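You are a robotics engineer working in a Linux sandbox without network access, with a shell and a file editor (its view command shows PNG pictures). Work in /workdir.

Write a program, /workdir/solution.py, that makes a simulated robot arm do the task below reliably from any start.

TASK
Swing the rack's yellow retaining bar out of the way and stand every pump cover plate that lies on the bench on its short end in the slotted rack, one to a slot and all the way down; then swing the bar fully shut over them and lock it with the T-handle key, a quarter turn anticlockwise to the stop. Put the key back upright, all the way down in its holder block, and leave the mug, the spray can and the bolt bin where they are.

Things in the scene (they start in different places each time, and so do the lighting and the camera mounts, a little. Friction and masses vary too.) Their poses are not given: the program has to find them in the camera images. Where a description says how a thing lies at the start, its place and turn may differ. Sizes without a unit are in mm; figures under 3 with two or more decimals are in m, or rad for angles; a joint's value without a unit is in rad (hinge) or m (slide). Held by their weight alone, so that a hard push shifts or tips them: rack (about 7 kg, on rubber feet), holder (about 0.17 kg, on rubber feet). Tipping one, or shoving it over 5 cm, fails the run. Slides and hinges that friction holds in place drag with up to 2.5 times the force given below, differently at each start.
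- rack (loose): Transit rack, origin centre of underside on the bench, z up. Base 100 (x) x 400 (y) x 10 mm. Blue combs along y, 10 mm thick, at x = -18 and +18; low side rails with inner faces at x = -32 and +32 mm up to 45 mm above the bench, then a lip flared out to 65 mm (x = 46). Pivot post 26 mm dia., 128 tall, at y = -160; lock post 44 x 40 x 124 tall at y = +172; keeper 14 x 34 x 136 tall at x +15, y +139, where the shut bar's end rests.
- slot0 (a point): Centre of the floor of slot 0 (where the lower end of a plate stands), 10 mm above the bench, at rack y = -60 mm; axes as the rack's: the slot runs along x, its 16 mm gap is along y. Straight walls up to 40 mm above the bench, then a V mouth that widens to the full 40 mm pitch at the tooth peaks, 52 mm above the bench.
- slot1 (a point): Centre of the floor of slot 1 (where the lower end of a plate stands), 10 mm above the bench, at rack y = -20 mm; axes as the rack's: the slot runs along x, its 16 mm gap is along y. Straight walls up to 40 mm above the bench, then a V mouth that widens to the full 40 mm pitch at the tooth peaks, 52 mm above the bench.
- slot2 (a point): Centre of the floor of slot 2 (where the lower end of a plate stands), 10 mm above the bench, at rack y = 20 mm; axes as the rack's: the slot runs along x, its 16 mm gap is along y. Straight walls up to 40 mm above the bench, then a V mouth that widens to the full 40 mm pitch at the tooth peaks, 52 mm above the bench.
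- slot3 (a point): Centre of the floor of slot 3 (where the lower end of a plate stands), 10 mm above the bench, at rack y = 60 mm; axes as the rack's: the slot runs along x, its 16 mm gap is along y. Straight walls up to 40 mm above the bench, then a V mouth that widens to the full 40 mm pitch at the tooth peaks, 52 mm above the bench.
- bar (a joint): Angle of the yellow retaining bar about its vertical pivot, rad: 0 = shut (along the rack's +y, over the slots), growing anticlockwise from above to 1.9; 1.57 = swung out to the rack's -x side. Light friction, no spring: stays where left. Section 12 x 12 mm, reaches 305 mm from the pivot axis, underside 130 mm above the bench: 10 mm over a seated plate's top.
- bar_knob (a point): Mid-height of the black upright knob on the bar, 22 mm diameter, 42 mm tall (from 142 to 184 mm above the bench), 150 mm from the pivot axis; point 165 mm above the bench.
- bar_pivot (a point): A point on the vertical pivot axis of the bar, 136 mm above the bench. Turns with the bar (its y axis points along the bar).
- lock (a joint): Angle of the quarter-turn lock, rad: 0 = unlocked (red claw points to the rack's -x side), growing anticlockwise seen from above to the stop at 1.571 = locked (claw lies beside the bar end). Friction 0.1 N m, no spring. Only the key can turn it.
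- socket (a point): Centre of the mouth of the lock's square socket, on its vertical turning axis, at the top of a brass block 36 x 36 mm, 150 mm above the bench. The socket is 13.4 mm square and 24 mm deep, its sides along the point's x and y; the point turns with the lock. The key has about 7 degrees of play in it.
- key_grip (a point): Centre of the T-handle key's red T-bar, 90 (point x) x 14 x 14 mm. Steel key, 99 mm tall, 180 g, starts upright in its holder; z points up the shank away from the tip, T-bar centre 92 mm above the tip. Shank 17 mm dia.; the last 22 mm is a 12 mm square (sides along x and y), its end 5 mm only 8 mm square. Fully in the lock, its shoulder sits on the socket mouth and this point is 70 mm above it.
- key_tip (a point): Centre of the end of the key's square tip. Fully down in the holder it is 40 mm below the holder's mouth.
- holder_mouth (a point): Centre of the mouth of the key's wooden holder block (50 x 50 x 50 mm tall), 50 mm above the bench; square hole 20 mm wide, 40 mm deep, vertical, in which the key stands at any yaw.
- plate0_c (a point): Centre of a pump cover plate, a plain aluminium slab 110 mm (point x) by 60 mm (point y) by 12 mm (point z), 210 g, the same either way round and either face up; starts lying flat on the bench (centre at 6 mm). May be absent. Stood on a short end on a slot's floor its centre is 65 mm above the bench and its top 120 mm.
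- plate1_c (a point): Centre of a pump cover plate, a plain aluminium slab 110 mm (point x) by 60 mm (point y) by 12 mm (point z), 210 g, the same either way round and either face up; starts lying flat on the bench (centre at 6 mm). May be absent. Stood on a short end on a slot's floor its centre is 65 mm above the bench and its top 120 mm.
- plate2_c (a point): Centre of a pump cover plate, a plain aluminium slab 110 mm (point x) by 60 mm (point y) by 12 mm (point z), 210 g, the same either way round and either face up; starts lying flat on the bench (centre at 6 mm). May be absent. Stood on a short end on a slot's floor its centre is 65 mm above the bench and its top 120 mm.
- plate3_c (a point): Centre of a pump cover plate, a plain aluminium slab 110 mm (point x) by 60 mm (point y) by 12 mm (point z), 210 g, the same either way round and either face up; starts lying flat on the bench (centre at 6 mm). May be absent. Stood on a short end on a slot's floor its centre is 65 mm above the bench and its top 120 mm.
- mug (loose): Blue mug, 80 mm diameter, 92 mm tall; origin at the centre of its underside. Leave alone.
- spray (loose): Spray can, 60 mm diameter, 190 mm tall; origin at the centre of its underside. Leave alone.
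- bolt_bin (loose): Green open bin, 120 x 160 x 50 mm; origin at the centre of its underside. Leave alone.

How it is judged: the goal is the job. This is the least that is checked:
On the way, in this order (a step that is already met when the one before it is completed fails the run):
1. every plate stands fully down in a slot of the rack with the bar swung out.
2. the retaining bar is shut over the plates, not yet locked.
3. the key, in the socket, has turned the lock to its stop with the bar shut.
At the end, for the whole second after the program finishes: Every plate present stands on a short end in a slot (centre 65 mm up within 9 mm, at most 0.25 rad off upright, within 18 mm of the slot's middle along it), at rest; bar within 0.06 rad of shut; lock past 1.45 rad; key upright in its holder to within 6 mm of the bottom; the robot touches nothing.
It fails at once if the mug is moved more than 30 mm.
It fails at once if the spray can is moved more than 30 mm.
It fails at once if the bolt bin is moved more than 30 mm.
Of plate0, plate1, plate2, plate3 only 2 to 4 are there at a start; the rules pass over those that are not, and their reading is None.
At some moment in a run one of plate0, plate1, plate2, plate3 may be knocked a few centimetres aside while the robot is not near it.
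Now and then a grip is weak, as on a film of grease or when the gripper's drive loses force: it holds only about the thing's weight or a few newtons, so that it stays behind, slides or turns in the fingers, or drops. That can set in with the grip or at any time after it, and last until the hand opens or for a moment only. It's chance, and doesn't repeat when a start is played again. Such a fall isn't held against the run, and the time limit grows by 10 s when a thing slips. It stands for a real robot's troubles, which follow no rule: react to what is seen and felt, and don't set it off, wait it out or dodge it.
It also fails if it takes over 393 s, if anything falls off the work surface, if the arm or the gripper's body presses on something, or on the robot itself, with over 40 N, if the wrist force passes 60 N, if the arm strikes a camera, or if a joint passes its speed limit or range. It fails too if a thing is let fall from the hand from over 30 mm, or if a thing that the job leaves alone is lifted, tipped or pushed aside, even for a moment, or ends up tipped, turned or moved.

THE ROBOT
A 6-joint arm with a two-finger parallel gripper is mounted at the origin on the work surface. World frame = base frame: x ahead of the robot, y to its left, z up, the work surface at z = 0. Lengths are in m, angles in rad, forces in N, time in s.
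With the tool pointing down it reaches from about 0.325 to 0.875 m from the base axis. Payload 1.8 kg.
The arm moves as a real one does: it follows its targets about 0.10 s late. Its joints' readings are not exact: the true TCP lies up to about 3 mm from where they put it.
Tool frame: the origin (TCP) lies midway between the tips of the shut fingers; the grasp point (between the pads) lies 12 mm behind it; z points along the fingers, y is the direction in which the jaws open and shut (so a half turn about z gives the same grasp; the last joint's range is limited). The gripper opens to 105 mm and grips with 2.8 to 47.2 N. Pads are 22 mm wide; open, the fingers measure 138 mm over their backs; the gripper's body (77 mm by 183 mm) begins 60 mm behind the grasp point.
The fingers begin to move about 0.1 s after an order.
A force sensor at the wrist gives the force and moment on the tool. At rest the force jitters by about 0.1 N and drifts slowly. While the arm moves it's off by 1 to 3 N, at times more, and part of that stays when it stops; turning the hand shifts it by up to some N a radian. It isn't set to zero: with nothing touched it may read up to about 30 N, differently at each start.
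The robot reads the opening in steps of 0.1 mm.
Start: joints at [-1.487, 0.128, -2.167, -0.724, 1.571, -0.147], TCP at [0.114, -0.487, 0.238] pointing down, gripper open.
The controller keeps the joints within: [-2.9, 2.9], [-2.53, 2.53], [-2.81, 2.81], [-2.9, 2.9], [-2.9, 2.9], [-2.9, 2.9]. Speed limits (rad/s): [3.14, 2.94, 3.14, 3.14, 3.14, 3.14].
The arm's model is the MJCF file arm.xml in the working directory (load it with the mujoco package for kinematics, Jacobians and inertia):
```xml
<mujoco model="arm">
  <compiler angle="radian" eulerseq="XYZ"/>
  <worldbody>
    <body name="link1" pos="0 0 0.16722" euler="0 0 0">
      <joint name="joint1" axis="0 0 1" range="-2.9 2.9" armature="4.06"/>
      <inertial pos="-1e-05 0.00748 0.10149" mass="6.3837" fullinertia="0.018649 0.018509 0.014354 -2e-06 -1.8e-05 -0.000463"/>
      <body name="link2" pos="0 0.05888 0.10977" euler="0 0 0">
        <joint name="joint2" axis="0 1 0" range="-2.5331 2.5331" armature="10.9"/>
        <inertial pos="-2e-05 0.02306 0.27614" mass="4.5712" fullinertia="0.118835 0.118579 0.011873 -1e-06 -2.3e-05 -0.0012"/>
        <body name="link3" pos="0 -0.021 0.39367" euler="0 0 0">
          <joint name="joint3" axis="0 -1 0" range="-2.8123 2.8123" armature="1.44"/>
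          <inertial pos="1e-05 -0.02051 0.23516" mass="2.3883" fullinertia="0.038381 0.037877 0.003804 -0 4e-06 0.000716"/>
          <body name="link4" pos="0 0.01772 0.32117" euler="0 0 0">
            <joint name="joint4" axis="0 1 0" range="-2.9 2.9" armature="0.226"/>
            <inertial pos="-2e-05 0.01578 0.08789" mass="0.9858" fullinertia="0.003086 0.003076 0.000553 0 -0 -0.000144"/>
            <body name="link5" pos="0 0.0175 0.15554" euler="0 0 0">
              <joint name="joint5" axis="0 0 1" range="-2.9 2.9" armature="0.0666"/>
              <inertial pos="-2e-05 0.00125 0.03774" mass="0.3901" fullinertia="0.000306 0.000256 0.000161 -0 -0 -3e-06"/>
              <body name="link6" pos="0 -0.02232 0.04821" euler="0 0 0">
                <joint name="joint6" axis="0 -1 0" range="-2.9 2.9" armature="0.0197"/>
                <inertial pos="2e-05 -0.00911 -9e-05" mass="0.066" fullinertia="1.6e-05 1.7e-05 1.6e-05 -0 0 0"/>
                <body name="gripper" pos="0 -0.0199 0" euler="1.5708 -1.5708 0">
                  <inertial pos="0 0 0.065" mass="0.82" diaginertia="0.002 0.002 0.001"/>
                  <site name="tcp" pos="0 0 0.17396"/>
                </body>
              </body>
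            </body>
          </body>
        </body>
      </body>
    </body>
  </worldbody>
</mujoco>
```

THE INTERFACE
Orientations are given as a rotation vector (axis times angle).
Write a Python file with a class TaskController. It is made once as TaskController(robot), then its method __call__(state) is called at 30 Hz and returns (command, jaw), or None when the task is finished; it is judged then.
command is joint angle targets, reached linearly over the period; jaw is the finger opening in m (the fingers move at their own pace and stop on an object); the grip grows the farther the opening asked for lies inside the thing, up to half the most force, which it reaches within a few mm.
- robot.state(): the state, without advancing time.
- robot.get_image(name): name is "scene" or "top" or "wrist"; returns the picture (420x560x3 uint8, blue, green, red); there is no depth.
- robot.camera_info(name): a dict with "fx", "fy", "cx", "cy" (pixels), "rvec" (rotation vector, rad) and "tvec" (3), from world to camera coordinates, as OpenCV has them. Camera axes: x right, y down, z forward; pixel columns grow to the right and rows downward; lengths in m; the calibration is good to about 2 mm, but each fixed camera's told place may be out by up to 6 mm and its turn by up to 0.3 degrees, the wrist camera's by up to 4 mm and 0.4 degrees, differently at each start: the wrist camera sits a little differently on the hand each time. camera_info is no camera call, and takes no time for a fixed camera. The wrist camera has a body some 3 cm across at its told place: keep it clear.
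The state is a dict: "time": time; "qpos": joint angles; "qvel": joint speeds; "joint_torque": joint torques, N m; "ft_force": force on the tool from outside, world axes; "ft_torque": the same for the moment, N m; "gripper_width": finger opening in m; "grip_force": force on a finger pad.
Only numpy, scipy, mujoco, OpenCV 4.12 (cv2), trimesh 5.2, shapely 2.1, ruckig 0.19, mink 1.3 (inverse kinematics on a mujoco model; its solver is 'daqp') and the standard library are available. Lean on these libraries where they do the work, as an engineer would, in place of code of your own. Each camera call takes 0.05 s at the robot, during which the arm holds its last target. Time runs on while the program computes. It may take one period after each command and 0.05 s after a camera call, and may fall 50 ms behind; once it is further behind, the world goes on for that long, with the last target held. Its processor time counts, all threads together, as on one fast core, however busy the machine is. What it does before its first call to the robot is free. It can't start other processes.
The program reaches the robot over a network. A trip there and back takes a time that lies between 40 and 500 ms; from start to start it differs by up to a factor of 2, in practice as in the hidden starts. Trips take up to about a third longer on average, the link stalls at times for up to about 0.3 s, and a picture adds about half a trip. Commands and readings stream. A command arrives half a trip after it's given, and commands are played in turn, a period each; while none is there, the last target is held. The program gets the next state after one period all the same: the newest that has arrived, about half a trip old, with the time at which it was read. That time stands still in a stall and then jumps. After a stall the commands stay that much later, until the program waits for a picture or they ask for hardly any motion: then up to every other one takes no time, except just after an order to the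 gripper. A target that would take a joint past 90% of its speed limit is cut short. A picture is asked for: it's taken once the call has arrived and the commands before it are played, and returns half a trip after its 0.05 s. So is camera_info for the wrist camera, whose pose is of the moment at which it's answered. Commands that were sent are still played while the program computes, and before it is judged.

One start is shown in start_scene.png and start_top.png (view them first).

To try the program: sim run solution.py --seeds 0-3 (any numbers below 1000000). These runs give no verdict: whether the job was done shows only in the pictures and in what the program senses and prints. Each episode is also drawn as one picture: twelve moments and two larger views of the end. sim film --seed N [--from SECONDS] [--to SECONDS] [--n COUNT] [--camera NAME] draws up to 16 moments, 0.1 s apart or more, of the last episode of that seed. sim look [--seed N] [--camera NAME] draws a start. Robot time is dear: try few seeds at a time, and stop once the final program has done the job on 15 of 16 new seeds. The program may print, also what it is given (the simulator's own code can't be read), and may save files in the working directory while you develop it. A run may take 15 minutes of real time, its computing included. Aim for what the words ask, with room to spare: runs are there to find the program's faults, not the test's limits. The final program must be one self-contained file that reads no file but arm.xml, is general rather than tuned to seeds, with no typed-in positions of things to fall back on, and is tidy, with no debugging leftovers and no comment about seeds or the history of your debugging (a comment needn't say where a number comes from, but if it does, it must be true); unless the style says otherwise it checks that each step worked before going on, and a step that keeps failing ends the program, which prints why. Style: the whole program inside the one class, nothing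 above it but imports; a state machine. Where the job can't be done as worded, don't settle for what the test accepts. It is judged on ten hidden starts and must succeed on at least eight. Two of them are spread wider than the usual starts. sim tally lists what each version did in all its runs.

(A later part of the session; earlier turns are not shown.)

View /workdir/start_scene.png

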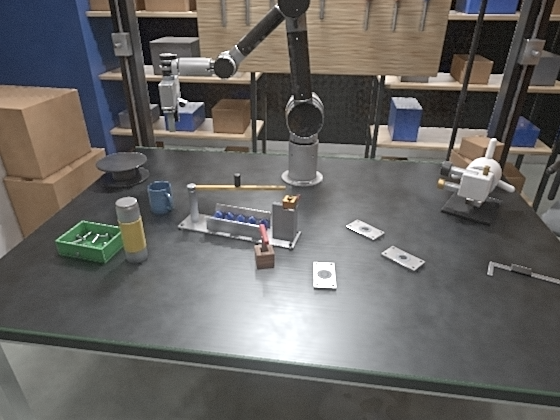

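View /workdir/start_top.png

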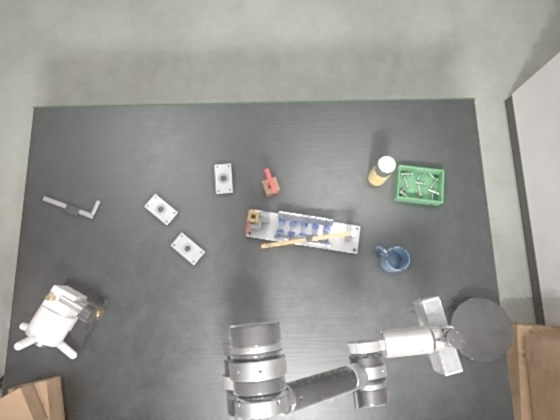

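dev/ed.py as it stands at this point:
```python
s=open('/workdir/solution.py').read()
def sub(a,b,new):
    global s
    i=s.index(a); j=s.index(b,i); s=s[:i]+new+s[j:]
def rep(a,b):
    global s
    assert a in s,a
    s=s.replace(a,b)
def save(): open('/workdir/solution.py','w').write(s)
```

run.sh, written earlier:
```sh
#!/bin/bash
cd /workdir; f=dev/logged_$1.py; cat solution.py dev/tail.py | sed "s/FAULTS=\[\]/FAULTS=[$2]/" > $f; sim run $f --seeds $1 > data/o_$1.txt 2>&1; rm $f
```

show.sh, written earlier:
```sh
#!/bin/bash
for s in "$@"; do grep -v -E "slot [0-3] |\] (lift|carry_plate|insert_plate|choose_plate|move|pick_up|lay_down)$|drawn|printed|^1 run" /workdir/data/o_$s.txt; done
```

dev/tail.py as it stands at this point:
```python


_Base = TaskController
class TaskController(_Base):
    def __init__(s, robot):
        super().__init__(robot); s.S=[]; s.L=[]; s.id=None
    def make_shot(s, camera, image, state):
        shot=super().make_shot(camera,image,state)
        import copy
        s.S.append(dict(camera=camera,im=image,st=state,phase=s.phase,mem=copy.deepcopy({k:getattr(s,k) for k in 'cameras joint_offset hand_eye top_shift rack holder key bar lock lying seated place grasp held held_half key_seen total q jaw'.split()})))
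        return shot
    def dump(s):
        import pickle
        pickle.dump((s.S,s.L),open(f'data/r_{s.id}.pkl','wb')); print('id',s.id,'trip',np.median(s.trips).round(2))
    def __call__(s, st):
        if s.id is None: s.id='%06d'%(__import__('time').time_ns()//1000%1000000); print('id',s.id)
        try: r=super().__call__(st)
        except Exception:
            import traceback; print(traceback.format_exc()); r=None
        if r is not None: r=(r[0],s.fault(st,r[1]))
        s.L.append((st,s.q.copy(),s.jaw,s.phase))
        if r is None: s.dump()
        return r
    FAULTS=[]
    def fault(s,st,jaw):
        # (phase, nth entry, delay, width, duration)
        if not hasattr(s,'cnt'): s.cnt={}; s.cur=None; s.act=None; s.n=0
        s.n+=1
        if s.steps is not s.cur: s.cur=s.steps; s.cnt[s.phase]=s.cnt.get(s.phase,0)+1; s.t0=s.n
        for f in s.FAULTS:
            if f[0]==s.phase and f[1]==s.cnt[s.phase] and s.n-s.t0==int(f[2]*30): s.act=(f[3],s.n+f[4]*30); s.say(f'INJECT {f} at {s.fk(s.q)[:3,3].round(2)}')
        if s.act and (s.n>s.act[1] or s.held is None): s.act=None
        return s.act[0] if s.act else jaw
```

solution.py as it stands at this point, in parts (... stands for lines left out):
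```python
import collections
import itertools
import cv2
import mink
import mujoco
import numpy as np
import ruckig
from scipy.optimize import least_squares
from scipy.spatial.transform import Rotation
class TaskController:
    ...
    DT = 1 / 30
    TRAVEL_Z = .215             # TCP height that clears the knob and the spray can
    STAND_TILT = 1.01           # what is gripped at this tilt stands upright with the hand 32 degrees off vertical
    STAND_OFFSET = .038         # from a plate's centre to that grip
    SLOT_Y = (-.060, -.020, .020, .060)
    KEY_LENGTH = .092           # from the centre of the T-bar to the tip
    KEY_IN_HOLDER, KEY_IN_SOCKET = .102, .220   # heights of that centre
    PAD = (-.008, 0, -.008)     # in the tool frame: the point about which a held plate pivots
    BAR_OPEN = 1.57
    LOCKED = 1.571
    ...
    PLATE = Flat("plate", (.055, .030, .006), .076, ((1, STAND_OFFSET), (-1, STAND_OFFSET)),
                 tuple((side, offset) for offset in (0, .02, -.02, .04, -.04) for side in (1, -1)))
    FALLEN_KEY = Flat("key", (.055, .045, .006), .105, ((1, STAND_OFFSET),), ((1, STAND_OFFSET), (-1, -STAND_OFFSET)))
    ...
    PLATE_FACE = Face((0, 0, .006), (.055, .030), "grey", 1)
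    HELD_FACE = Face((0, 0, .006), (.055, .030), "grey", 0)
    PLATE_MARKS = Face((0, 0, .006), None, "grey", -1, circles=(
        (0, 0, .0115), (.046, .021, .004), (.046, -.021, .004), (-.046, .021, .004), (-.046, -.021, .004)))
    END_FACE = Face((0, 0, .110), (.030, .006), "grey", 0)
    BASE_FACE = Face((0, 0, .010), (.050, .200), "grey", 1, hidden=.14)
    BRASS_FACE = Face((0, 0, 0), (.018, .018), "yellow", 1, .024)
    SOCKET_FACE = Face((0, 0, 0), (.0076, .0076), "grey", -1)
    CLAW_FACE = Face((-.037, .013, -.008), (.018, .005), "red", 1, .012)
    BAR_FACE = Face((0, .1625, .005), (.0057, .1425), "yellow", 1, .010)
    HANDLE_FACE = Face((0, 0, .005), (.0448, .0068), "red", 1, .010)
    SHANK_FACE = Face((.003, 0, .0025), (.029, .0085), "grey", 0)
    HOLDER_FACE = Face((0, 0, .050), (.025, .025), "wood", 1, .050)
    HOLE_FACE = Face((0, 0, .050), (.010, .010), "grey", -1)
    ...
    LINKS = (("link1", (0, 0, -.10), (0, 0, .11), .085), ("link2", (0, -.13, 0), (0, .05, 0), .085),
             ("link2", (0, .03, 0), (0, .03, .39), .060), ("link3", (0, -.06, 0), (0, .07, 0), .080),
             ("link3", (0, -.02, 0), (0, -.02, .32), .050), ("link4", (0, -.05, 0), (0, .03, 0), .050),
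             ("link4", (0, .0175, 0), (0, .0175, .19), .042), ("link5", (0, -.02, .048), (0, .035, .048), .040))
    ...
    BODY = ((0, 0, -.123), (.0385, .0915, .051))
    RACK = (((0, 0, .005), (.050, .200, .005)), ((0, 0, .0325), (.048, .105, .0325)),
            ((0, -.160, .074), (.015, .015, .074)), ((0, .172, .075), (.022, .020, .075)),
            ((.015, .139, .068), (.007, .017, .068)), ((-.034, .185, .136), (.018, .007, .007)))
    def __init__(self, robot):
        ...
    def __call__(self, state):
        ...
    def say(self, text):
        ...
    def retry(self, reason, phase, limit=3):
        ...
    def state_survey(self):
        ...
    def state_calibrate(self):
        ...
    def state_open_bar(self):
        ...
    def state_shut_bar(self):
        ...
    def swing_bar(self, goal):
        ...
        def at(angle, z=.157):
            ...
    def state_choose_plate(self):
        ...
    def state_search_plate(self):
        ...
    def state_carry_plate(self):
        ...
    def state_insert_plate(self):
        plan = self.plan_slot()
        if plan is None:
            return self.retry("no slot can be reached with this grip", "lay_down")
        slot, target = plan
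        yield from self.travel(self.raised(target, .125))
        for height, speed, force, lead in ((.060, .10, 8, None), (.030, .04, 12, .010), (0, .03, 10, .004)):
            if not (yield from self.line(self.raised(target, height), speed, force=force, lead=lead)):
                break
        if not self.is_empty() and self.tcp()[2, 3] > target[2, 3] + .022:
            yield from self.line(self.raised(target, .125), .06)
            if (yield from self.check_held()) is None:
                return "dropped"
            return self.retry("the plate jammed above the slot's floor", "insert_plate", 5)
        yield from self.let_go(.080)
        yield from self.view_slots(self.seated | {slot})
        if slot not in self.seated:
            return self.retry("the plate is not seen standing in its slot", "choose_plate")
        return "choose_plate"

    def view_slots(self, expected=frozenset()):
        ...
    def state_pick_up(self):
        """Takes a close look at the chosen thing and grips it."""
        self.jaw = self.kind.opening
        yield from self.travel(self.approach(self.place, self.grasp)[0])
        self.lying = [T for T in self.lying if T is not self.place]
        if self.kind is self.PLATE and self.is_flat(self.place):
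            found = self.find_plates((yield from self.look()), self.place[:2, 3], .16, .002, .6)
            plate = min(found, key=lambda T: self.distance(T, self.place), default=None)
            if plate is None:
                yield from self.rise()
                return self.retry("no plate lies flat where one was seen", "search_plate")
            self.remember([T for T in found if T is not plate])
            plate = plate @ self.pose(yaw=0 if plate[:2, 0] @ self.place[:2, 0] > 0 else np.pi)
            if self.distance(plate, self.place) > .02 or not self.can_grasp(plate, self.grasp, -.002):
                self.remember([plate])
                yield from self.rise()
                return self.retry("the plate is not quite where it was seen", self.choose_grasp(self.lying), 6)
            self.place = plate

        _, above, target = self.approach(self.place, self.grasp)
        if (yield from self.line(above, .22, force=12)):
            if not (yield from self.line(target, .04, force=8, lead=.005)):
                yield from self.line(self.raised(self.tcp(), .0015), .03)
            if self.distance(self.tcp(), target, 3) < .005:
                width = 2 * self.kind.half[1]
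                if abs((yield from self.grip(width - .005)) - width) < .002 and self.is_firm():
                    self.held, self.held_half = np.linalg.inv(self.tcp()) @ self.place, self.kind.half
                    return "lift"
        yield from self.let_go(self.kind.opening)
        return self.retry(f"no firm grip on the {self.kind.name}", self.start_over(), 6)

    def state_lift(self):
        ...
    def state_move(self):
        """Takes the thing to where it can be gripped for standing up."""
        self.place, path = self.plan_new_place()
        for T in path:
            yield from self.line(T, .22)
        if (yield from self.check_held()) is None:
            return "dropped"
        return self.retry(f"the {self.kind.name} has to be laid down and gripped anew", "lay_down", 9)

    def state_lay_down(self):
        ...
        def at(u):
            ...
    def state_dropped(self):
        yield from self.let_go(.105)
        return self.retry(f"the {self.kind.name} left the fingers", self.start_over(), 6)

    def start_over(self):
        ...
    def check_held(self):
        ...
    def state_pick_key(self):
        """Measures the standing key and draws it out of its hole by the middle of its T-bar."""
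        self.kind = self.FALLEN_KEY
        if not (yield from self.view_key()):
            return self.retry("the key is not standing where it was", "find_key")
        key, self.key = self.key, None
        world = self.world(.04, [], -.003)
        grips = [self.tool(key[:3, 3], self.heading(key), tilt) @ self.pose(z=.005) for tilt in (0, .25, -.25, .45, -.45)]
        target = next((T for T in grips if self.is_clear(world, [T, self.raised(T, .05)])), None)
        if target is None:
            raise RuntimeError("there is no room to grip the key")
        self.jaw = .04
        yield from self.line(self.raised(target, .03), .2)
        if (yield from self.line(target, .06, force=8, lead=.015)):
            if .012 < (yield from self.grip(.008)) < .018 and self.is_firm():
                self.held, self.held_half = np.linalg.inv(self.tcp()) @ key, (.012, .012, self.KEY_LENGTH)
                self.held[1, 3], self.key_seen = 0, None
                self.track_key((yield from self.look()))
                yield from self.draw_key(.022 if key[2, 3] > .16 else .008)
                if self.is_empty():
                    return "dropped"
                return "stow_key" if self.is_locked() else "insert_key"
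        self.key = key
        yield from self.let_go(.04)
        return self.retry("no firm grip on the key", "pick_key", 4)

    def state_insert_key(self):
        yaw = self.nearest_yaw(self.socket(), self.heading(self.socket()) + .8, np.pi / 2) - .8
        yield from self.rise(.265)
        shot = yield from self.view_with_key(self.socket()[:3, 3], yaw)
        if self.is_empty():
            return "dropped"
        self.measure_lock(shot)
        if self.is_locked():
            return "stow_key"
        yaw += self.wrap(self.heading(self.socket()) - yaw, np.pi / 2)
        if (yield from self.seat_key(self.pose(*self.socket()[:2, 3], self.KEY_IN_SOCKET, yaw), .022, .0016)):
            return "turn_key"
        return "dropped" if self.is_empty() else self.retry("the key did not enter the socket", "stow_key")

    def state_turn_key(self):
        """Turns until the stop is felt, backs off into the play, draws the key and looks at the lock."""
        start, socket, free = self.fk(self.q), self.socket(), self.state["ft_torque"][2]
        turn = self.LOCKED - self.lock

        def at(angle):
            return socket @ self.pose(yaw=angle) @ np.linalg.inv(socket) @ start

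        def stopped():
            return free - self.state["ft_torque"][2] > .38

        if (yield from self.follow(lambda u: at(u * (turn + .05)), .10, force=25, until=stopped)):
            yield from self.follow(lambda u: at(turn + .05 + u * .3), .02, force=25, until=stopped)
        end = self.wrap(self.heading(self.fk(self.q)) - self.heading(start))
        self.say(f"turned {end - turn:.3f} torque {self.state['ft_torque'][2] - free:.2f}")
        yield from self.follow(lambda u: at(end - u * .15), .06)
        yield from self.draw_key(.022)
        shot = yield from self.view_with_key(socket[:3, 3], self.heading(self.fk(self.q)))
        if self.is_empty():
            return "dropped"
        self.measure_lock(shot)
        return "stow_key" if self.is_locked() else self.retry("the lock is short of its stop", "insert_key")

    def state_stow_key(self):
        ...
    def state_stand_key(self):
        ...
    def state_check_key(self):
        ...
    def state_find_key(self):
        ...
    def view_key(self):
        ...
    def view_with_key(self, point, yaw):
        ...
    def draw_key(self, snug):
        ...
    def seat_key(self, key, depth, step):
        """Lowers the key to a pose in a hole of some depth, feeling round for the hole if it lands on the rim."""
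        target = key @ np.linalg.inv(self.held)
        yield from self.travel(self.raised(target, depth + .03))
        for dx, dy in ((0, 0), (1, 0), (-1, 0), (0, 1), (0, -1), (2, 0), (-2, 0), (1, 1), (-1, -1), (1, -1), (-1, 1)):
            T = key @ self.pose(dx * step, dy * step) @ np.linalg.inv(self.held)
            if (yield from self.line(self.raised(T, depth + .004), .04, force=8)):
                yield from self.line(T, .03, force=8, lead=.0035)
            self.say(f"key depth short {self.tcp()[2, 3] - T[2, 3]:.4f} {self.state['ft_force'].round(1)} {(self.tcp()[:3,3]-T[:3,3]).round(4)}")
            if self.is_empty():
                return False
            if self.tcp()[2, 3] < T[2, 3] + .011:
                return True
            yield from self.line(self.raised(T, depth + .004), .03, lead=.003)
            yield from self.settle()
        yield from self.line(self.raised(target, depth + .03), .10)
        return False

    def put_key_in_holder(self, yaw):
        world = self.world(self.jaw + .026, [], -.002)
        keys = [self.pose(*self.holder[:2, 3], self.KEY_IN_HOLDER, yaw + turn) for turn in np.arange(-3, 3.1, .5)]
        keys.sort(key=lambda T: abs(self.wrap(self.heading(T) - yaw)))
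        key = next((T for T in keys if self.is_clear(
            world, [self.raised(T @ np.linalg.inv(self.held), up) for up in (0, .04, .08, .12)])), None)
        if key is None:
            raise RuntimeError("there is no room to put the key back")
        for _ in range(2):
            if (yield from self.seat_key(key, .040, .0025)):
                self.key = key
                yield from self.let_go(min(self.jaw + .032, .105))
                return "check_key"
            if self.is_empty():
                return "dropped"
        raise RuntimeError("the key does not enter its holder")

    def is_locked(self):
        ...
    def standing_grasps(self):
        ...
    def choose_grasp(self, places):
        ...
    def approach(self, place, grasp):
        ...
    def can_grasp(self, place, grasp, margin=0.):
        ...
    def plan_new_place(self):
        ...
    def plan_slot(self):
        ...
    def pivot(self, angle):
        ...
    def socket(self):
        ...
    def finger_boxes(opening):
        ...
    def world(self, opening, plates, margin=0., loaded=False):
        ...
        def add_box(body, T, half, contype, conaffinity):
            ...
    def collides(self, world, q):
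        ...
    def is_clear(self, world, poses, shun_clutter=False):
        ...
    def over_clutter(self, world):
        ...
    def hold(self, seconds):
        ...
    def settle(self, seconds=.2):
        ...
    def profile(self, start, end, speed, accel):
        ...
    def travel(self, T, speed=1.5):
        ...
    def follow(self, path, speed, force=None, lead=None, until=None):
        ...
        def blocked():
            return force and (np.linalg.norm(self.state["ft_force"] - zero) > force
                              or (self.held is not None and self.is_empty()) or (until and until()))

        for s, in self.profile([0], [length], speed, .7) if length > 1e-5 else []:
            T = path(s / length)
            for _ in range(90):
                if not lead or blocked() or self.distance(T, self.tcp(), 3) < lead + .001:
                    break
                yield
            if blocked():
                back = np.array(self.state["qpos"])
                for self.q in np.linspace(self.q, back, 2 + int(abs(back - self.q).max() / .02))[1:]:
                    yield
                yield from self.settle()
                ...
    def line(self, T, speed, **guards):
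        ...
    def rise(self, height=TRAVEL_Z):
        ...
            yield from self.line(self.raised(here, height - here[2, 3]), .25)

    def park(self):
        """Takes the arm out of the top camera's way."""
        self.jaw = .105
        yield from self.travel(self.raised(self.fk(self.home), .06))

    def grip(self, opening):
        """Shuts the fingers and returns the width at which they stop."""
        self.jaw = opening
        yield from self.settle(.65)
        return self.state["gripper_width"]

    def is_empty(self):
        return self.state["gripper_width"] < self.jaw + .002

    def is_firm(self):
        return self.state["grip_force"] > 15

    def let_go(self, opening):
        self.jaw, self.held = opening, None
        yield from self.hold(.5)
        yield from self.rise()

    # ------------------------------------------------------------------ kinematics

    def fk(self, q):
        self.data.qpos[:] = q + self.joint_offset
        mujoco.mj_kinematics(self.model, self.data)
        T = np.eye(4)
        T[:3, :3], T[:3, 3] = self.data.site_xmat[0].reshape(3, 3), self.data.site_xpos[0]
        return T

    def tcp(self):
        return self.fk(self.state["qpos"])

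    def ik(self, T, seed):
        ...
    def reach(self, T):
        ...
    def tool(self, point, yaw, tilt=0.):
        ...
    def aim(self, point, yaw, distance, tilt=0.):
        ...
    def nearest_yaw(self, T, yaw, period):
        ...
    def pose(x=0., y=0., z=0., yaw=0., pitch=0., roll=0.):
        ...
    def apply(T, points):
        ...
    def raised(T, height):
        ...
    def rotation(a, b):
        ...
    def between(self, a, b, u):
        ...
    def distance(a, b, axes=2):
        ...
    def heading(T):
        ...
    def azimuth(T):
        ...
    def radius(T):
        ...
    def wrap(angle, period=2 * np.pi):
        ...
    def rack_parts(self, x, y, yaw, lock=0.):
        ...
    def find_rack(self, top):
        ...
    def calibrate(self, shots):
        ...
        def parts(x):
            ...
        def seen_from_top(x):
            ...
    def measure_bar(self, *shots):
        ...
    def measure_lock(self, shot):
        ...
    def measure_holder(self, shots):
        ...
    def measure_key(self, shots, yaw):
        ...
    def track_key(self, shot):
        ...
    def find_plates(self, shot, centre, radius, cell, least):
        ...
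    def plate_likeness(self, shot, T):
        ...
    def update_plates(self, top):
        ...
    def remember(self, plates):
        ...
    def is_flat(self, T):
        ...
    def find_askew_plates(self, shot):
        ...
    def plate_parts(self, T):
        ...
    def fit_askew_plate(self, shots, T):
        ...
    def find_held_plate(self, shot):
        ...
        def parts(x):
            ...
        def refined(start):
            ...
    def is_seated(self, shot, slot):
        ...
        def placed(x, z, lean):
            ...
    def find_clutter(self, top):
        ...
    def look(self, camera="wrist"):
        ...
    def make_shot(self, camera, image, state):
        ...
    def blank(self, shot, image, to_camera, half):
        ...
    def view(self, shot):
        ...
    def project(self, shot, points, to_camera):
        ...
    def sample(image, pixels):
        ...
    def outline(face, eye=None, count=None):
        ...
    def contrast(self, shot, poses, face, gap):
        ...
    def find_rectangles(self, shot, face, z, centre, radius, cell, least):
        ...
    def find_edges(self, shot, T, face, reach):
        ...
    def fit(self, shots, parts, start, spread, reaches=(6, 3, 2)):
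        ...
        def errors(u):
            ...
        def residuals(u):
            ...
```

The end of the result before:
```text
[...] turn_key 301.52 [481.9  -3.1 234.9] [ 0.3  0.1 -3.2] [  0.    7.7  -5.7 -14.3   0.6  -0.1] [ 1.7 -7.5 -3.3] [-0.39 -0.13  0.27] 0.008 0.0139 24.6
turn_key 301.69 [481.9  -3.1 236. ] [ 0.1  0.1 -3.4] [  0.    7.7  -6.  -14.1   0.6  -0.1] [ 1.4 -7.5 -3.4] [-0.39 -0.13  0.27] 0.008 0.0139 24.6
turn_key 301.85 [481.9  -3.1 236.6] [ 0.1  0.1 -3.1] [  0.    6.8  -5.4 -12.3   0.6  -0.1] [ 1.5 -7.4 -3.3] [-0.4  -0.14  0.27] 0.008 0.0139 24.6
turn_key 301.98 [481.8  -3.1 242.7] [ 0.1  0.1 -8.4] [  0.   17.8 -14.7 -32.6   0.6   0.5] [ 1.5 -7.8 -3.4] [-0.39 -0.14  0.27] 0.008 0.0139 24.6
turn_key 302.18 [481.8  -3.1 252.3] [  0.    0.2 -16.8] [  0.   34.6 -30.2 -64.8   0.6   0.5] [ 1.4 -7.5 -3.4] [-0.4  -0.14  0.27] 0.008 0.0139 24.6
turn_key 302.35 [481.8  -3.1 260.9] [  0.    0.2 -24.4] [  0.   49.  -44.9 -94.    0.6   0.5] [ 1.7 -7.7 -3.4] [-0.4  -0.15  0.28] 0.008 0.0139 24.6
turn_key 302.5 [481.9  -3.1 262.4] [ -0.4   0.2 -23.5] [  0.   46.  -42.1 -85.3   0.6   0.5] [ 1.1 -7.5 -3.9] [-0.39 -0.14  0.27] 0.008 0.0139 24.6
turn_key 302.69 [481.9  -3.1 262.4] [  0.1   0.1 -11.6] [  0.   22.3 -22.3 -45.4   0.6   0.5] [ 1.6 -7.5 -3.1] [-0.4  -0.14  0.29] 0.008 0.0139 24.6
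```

```bash
cd /workdir; python - <<'E'
import sys; sys.path.insert(0,'dev')
from ed import *
sub("        if lead:\n            speed","        if force:\n            yield from self.settle()",'''        delay = np.median(self.trips) + .2
        zero, q, boost = self.state["ft_force"], self.q, np.zeros(6)

        def blocked():
            return force and (np.linalg.norm(self.state["ft_force"] - zero) > force
                              or (self.held is not None and self.is_empty()) or (until and until()))

        for s, in self.profile([0], [length], min(speed, lead / delay) if lead else speed, .7) if length > 1e-5 else []:
            T, waited = path(s / length), 0.
            while lead and self.distance(T, self.tcp(), 3) > lead + .001 and waited < 3 and not blocked():
                waited += self.DT
                if waited > delay:      # the commands have arrived, so friction is holding some joints back
                    boost += .03 * (q - self.state["qpos"])
                    self.q = q + boost
                yield
            if blocked() or waited >= 3:
                back = np.array(self.state["qpos"])
                for self.q in np.linspace(self.q, back, 2 + int(abs(back - self.q).max() / .02))[1:]:
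                    yield
                yield from self.settle()
                return False
            last, q = q, self.ik(T, q)
            if q is None or abs(q - last).max() > .1:
                raise RuntimeError("a path leaves the arm's range")
            self.q = q + boost
            yield
        self.q = q
''')
sub("    def grip(self","    def is_empty",'''    def grip(self, opening):
        """Shuts the fingers and returns the width at which they stop."""
        self.jaw = opening
        yield from self.settle(.65)
        return self.state["gripper_width"]

    def grip_firmly(self, width, tolerance):
        """Grips a thing of a known width, anew if the grip is felt to be weak. True if it is firm."""
        for attempt in range(3):
            if attempt:
                self.say("the grip is weak: gripping anew")
                self.jaw = min(width + .012, .105)
                yield from self.hold(.5)
            if abs((yield from self.grip(width - .005)) - width) > tolerance:
                return False
            if self.is_firm():
                return True
        return False

    def take(self, T, half):
        """Notes the thing at T as held; the fingers have centred it between them."""
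        self.held, self.held_half, self.key_seen = np.linalg.inv(self.tcp()) @ T, half, None
        self.held[1, 3] = 0

''')
sub("            if self.distance(self.tcp(), target, 3) < .005:","        return self.retry(f\"no firm grip on the",'''            if (self.distance(self.tcp(), target, 3) < .005
                    and (yield from self.grip_firmly(2 * self.kind.half[1], .002))):
                self.take(self.place, self.kind.half)
                return "lift"
        if self.kind is self.PLATE:
            self.lying.append(self.place)
        yield from self.let_go(self.kind.opening)
''')
sub("        if (yield from self.line(target, .06, force=8, lead=.015)):","        self.key = key\n        yield from self.let_go(.04)",'''        if (yield from self.line(target, .06, force=8, lead=.015)) and (yield from self.grip_firmly(.014, .003)):
            self.take(key, (.012, .012, self.KEY_LENGTH))
            self.track_key((yield from self.look()))
            yield from self.draw_key(.022 if key[2, 3] > .16 else .008)
            if self.is_empty():
                return "dropped"
            return "stow_key" if self.is_locked() else "insert_key"
''')
rep('''            return free - self.state["ft_torque"][2] > .38
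''','''            return free - self.state["ft_torque"][2] > .38 or not self.is_firm()
''')
rep('''        end = self.wrap(''','''        if self.is_empty() or not self.is_firm():
            self.key = self.pose(*socket[:2, 3], self.KEY_IN_SOCKET, self.heading(self.tcp()))
            yield from self.let_go(.05)
            yield from self.rise(.26)
            return self.retry("the grip on the key gave way", "pick_key")
        end = self.wrap(''')
rep("self.KEY_IN_SOCKET, yaw), .022, .0016)","self.KEY_IN_SOCKET + .001, yaw), .021, .0016)")
rep('''            return self.retry("the plate is not seen standing in its slot", "choose_plate")
''','''            return self.retry("the plate is not seen standing in its slot", "choose_plate")
        self.tries.clear()
''')
rep('''has to be laid down and gripped anew", "lay_down", 9)''','''has to be laid down and gripped anew", "lay_down", 5)''')
rep('''        yield from self.let_go(.105)
        return self.retry(f"the {self.kind.name} left''','''        yield from self.let_go(self.jaw + .025 if self.jaw < .08 else .105)
        return self.retry(f"the {self.kind.name} left''')
save()
t=open('dev/tail.py').read()
t=t.replace("if r is None: s.dump()","if r is None or st['time']>388: s.dump(); return None")
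open('dev/tail.py','w').write(t)
E
dev/run.sh 1 "('carry_plate',1,3.6,.066,.5),('turn_key',1,1.0,.0139,9)" &
dev/run.sh 6 "('carry_plate',1,0.5,.05985,1.0),('move',1,1.0,.066,.5),('insert_plate',2,1.5,.066,.5)" &
dev/run.sh 7 "('carry_plate',1,4.0,.066,.5)" &
wait; dev/show.sh 1 6 7
```

```text
seed 1: ran (221.43 s, 3.72 s of it while the program computed)
  peaks (forces smoothed over 0.04 s; joint_speed as a share of its limit): {'wrist_N': 18.38, 'joint_speed': 0.48}
    id 420273
    [  1.1 s] bar 0.237 0.64 [0.8]
    [  1.1 s] plates [([0.515, 0.308], 0.06), ([0.478, 0.458], 2.59), ([0.344, 0.286], 2.95)]
    [  1.1 s] calibrate
    [ 17.3 s] calib [ 1.4 -2.  -0.8  2.1  1.   1.   0.2  0.6 -0.2 -1.7 -2.7  0.3] [0.65 0.77 0.79 0.95 1.   1.  ] lock 0.043 rack [ 0.6169 -0.1476  0.1843]
    [ 17.3 s] holder [0.12 0.13] [0.73 0.38]
    [ 17.3 s] bar 0.240 4.34 [0.62]
    [ 17.3 s] open_bar
    [ 21.1 s] bar 0.241 0.59 [0.52]
    [ 29.8 s] bar 1.563 0.69 [0.74]
    [ 30.4 s] plates [([0.52, 0.299], 0.07), ([0.482, 0.449], 2.59), ([0.348, 0.276], 2.95)]
    [ 39.7 s] held [ -0.7  -0.1 -17.5] 0.85
    [ 43.4 s] INJECT ('carry_plate', 1, 3.6, 0.066, 0.5) at [0.68 0.05 0.3 ]
    [ 46.2 s] dropped
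    [ 46.7 s] the plate left the fingers
    [ 47.2 s] plates [([0.348, 0.276], 2.95), ([0.483, 0.354], 0.07)]
    [ 49.8 s] plates [([0.757, -0.113], 1.67), ([0.483, 0.354], 0.07), ([0.348, 0.276], 2.95)]
    [ 59.4 s] held [-2.6  1.  -7.9] 0.87
    [ 65.0 s] held [-0.1 -0.1 -6.3] 0.82
    [ 65.0 s] the plate has to be laid down and gripped anew
    [ 70.1 s] plates [([0.348, 0.276], 2.95), ([0.581, 0.151], 1.83), ([0.483, 0.354], 0.07)]
    [ 81.2 s] held [  0.5   1.9 -28.1] 0.99
    [ 86.9 s] held [ 0.4  0.4 19.8] 0.92
    [ 98.9 s] plates [([0.483, 0.354], 0.07), ([0.348, 0.276], 2.95)]
    [109.5 s] held [-0.6  0.6 -4.9] 0.84
    [111.3 s] held [-0.   0.1 -0.6] 0.82
    [111.3 s] the plate has to be laid down and gripped anew
    [116.5 s] plates [([0.483, 0.354], 0.07), ([0.329, 0.261], 2.24)]
    [125.5 s] held [ -0.2   2.  -17.1] 0.93
    [131.6 s] held [ 1.  -1.3 12.7] 0.96
    [144.1 s] plates [([0.483, 0.354], 0.07)]
    [154.0 s] held [ 0.7  0.7 -8.5] 0.79
    [156.1 s] held [ -0.3   0.9 -15.5] 0.89
    [156.1 s] the plate has to be laid down and gripped anew
    [161.3 s] plates [([0.484, 0.355], -0.94)]
    [170.9 s] the grip is weak: gripping anew
    [173.7 s] held [ -0.4   1.2 -15.2] 0.95
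    [179.8 s] held [ 0.7 -0.7 14.4] 0.91
    [192.2 s] plates []
    [194.9 s] plates []
    [194.9 s] shut_bar
    [197.1 s] bar 1.565 0.60 [0.74]
    [209.2 s] bar 0.003 0.91 [0.76]
    [209.2 s] pick_key
    [212.9 s] the key is not standing where it was
    [212.9 s] find_key
    [215.0 s] the key is nowhere within reach
    [215.0 s] find_key
    [219.8 s] giving up in find_key: the key is nowhere within reach, 2 times
    id 420273 trip 0.3
seed 6: ran (259.82 s, 3.52 s of it while the program computed)
  peaks (forces smoothed over 0.04 s; joint_speed as a share of its limit): {'wrist_N': 10.52, 'joint_speed': 0.6}
    id 477401
    [  1.3 s] bar 0.342 0.58 [0.83]
    [  1.3 s] plates [([0.608, 0.334], 2.01), ([0.541, 0.457], 0.11), ([0.479, 0.321], 2.9)]
    [  1.3 s] calibrate
    [ 17.3 s] calib [-2.6 -2.6  4.   3.4  1.1 -1.5 -0.  -0.8  0.5 -0.4 -3.5  0.4] [0.76 0.91 0.78 1.   1.   1.  ] lock 0.019 rack [ 0.4794 -0.2652 -0.0493]
    [ 17.3 s] holder [-0.23 -0.32] [0.82 0.51]
    [ 17.3 s] bar 0.351 3.98 [0.73]
    [ 17.3 s] open_bar
    [ 20.9 s] bar 0.353 0.56 [0.7]
    [ 29.3 s] bar 1.563 0.61 [0.74]
    [ 29.7 s] plates [([0.611, 0.337], 2.01), ([0.544, 0.459], 0.11), ([0.495, 0.383], 2.9)]
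    [ 39.1 s] held [-2.4  1.9 -3.7] 0.8
    [ 40.3 s] INJECT ('move', 1, 1.0, 0.066, 0.5) at [0.48 0.23 0.03]
    [ 41.7 s] dropped
    [ 43.5 s] the plate left the fingers
    [ 44.0 s] plates [([0.495, 0.383], 2.9), ([0.544, 0.46], 0.1)]
    [ 46.5 s] plates [([0.544, 0.459], 0.11), ([0.495, 0.383], 2.9), ([0.467, 0.219], 2.0)]
    [ 56.5 s] held [  1.1   1.8 -19.7] 0.97
    [ 57.0 s] INJECT ('carry_plate', 1, 0.5, 0.05985, 1.0) at [0.45 0.25 0.1 ]
    [ 62.2 s] dropped
    [ 62.7 s] the plate left the fingers
    [ 63.2 s] plates [([0.544, 0.459], 0.11), ([0.495, 0.383], 2.9), ([0.41, 0.249], 1.55)]
    [ 74.9 s] held [  0.9   0.5 -27.3] 0.92
    [ 81.5 s] held [0.4 0.4 6.2] 0.92
    [ 93.5 s] plates [([0.544, 0.459], 0.11), ([0.495, 0.383], 2.9)]
    [102.8 s] held [-1.4  1.8 -7.9] 0.94
    [105.4 s] held [-0.1  0.  -2.4] 0.96
    [105.4 s] the plate has to be laid down and gripped anew
    [110.2 s] plates [([0.494, 0.386], 2.9), ([0.365, 0.312], -0.86)]
    [119.1 s] held [  1.7   0.1 -30.4] 0.74
    [125.3 s] held [0.6 0.1 9.4] 0.73
    [127.1 s] INJECT ('insert_plate', 2, 1.5, 0.066, 0.5) at [ 0.48 -0.28  0.15]
    [132.2 s] plates [([0.495, 0.383], 2.9)]
    [141.4 s] held [-1.5  1.6 -6.9] 0.79
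    [142.9 s] held [-0.1  0.1 -0.7] 0.81
    [142.9 s] the plate has to be laid down and gripped anew
    [147.9 s] plates [([0.473, 0.37], 2.63)]
    [157.1 s] held [  1.3   0.3 -24.2] 0.95
    [163.2 s] held [0.4 0.4 9.3] 0.94
    [175.1 s] plates []
    [177.8 s] plates []
    [177.8 s] shut_bar
    [180.0 s] bar 1.560 0.60 [0.73]
    [191.7 s] bar 0.002 0.89 [0.82]
    [191.7 s] pick_key
    [195.4 s] key [ 0.6404  0.1323  0.0995 -0.0843  0.0102] [0.93] off [ 0.46 -0.42]
    [200.1 s] held key [-0.     -0.0008 -0.0046] [1.]
    [202.9 s] insert_key
    [206.2 s] held key [-0.0007  0.     -0.0264] [1.]
    [206.2 s] lock 0.023 0.04 1.87 [-0.5  -0.39] [0.56 1.   0.92]
    [212.1 s] key depth short -0.0001 [-2.   7.7 -1. ] [ 0.      0.0001 -0.0001]
    [212.1 s] turn_key
    [214.7 s] turned -0.804 torque -0.14
    [222.9 s] held key [-0.0005 -0.0001 -0.029 ] [0.96]
    [222.9 s] lock 0.780 0.76 1.82 [0.18 0.9 ] [0.65 1.   1.  ]
    [222.9 s] the lock is short of its stop
    [222.9 s] insert_key
    [224.3 s] held key [-0.0004 -0.0002 -0.0304] [1.]
    [224.3 s] lock 0.777 0.80 1.80 [ 0.29 -0.88] [0.65 1.   1.  ]
    [230.3 s] key depth short -0.0002 [-3.3  7.8 -1.3] [-0.0001 -0.0002 -0.0002]
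    [230.3 s] turn_key
    [235.2 s] turned 0.298 torque -0.16
    [243.1 s] held key [-0.0006 -0.0009 -0.0281] [1.]
    [243.1 s] lock 1.574 1.60 1.83 [0.08 0.55] [0.91 1.   0.96]
    [243.1 s] stow_key
    [244.9 s] held key [ 0.0003 -0.0006 -0.018 ] [1.]
    [244.9 s] holder [-0.2  -0.29] [1. 1.]
    [253.7 s] key depth short 0.0001 [-4.2  7.4  1.1] [0.0001 0.0001 0.0001]
    [255.2 s] check_key
    [258.2 s] key [ 0.6402  0.1326  0.1011  0.0951 -0.007 ] [0.84] off [0.4  0.17]
    [258.2 s] done
    id 477401 trip 0.27
seed 7: ran (142.7 s, 7.08 s of it while the program computed)
  peaks (forces smoothed over 0.04 s; joint_speed as a share of its limit): {'wrist_N': 4.72, 'joint_speed': 0.48}
    id 484359
    [  1.0 s] bar 0.349 0.61 [0.82]
    [  1.0 s] plates [([0.588, 0.342], 2.07), ([0.495, 0.157], 1.37), ([0.439, 0.368], 2.05)]
    [  1.0 s] calibrate
    [ 16.3 s] calib [ 0.4 -0.6  0.1  3.7 -3.   2.1 -0.   0.  -1.5 -1.9 -4.1  0.7] [0.8  0.91 0.95 1.   0.85 1.  ] lock 0.094 rack [ 0.4687 -0.2554 -0.1095]
    [ 16.3 s] holder [-0.62  0.09] [0.8  0.42]
    [ 16.3 s] bar 0.352 3.88 [0.72]
    [ 16.3 s] open_bar
    [ 19.8 s] bar 0.350 0.63 [0.72]
    [ 27.9 s] bar 1.561 0.64 [0.74]
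    [ 28.3 s] plates [([0.588, 0.343], 2.07), ([0.495, 0.159], 1.37), ([0.439, 0.369], 2.05)]
    [ 36.8 s] held [  -3.8    1.2 -243.7] 0.94
    [ 36.8 s] the grip on the plate is weak
    [ 43.7 s] plates [([0.495, 0.159], 1.37), ([0.588, 0.344], 2.05)]
    [ 46.3 s] plates [([0.589, 0.342], 2.07), ([0.495, 0.159], 1.37), ([0.392, 0.346], 2.03)]
    [ 55.4 s] held [  0.5  -0.2 -30.4] 0.99
    [ 59.4 s] INJECT ('carry_plate', 1, 4.0, 0.066, 0.5) at [ 0.48 -0.28  0.35]
    [ 61.6 s] dropped
    [ 62.1 s] the plate left the fingers
    [ 62.5 s] plates [([0.589, 0.342], 2.07), ([0.495, 0.159], 1.37)]
    [ 65.0 s] plates [([0.589, 0.342], 2.07), ([0.495, 0.159], 1.37)]
    [ 65.0 s] a plate is neither flat on the bench nor in a slot
    [ 65.0 s] search_plate
    [ 81.5 s] plates [([0.589, 0.342], 2.07), ([0.495, 0.159], 1.37)]
    [ 83.8 s] plates [([0.589, 0.342], 2.07), ([0.495, 0.159], 1.37)]
    [ 83.8 s] a plate is neither flat on the bench nor in a slot
    [ 83.8 s] search_plate
    [100.4 s] plates [([0.589, 0.342], 2.07), ([0.495, 0.159], 1.37)]
    [102.7 s] plates [([0.589, 0.342], 2.07), ([0.495, 0.159], 1.37)]
    [102.7 s] a plate is neither flat on the bench nor in a slot
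    [102.7 s] search_plate
    [119.5 s] plates [([0.589, 0.342], 2.07), ([0.495, 0.159], 1.37)]
    [121.9 s] plates [([0.589, 0.342], 2.07), ([0.495, 0.159], 1.37)]
    [121.9 s] a plate is neither flat on the bench nor in a slot
    [121.9 s] search_plate
    [138.3 s] plates [([0.589, 0.342], 2.07), ([0.495, 0.159], 1.37)]
    [140.9 s] plates [([0.589, 0.342], 2.07), ([0.495, 0.159], 1.37)]
    [140.9 s] giving up in choose_plate: a plate is neither flat on the bench nor in a slot, 5 times
    id 484359 trip 0.22
```

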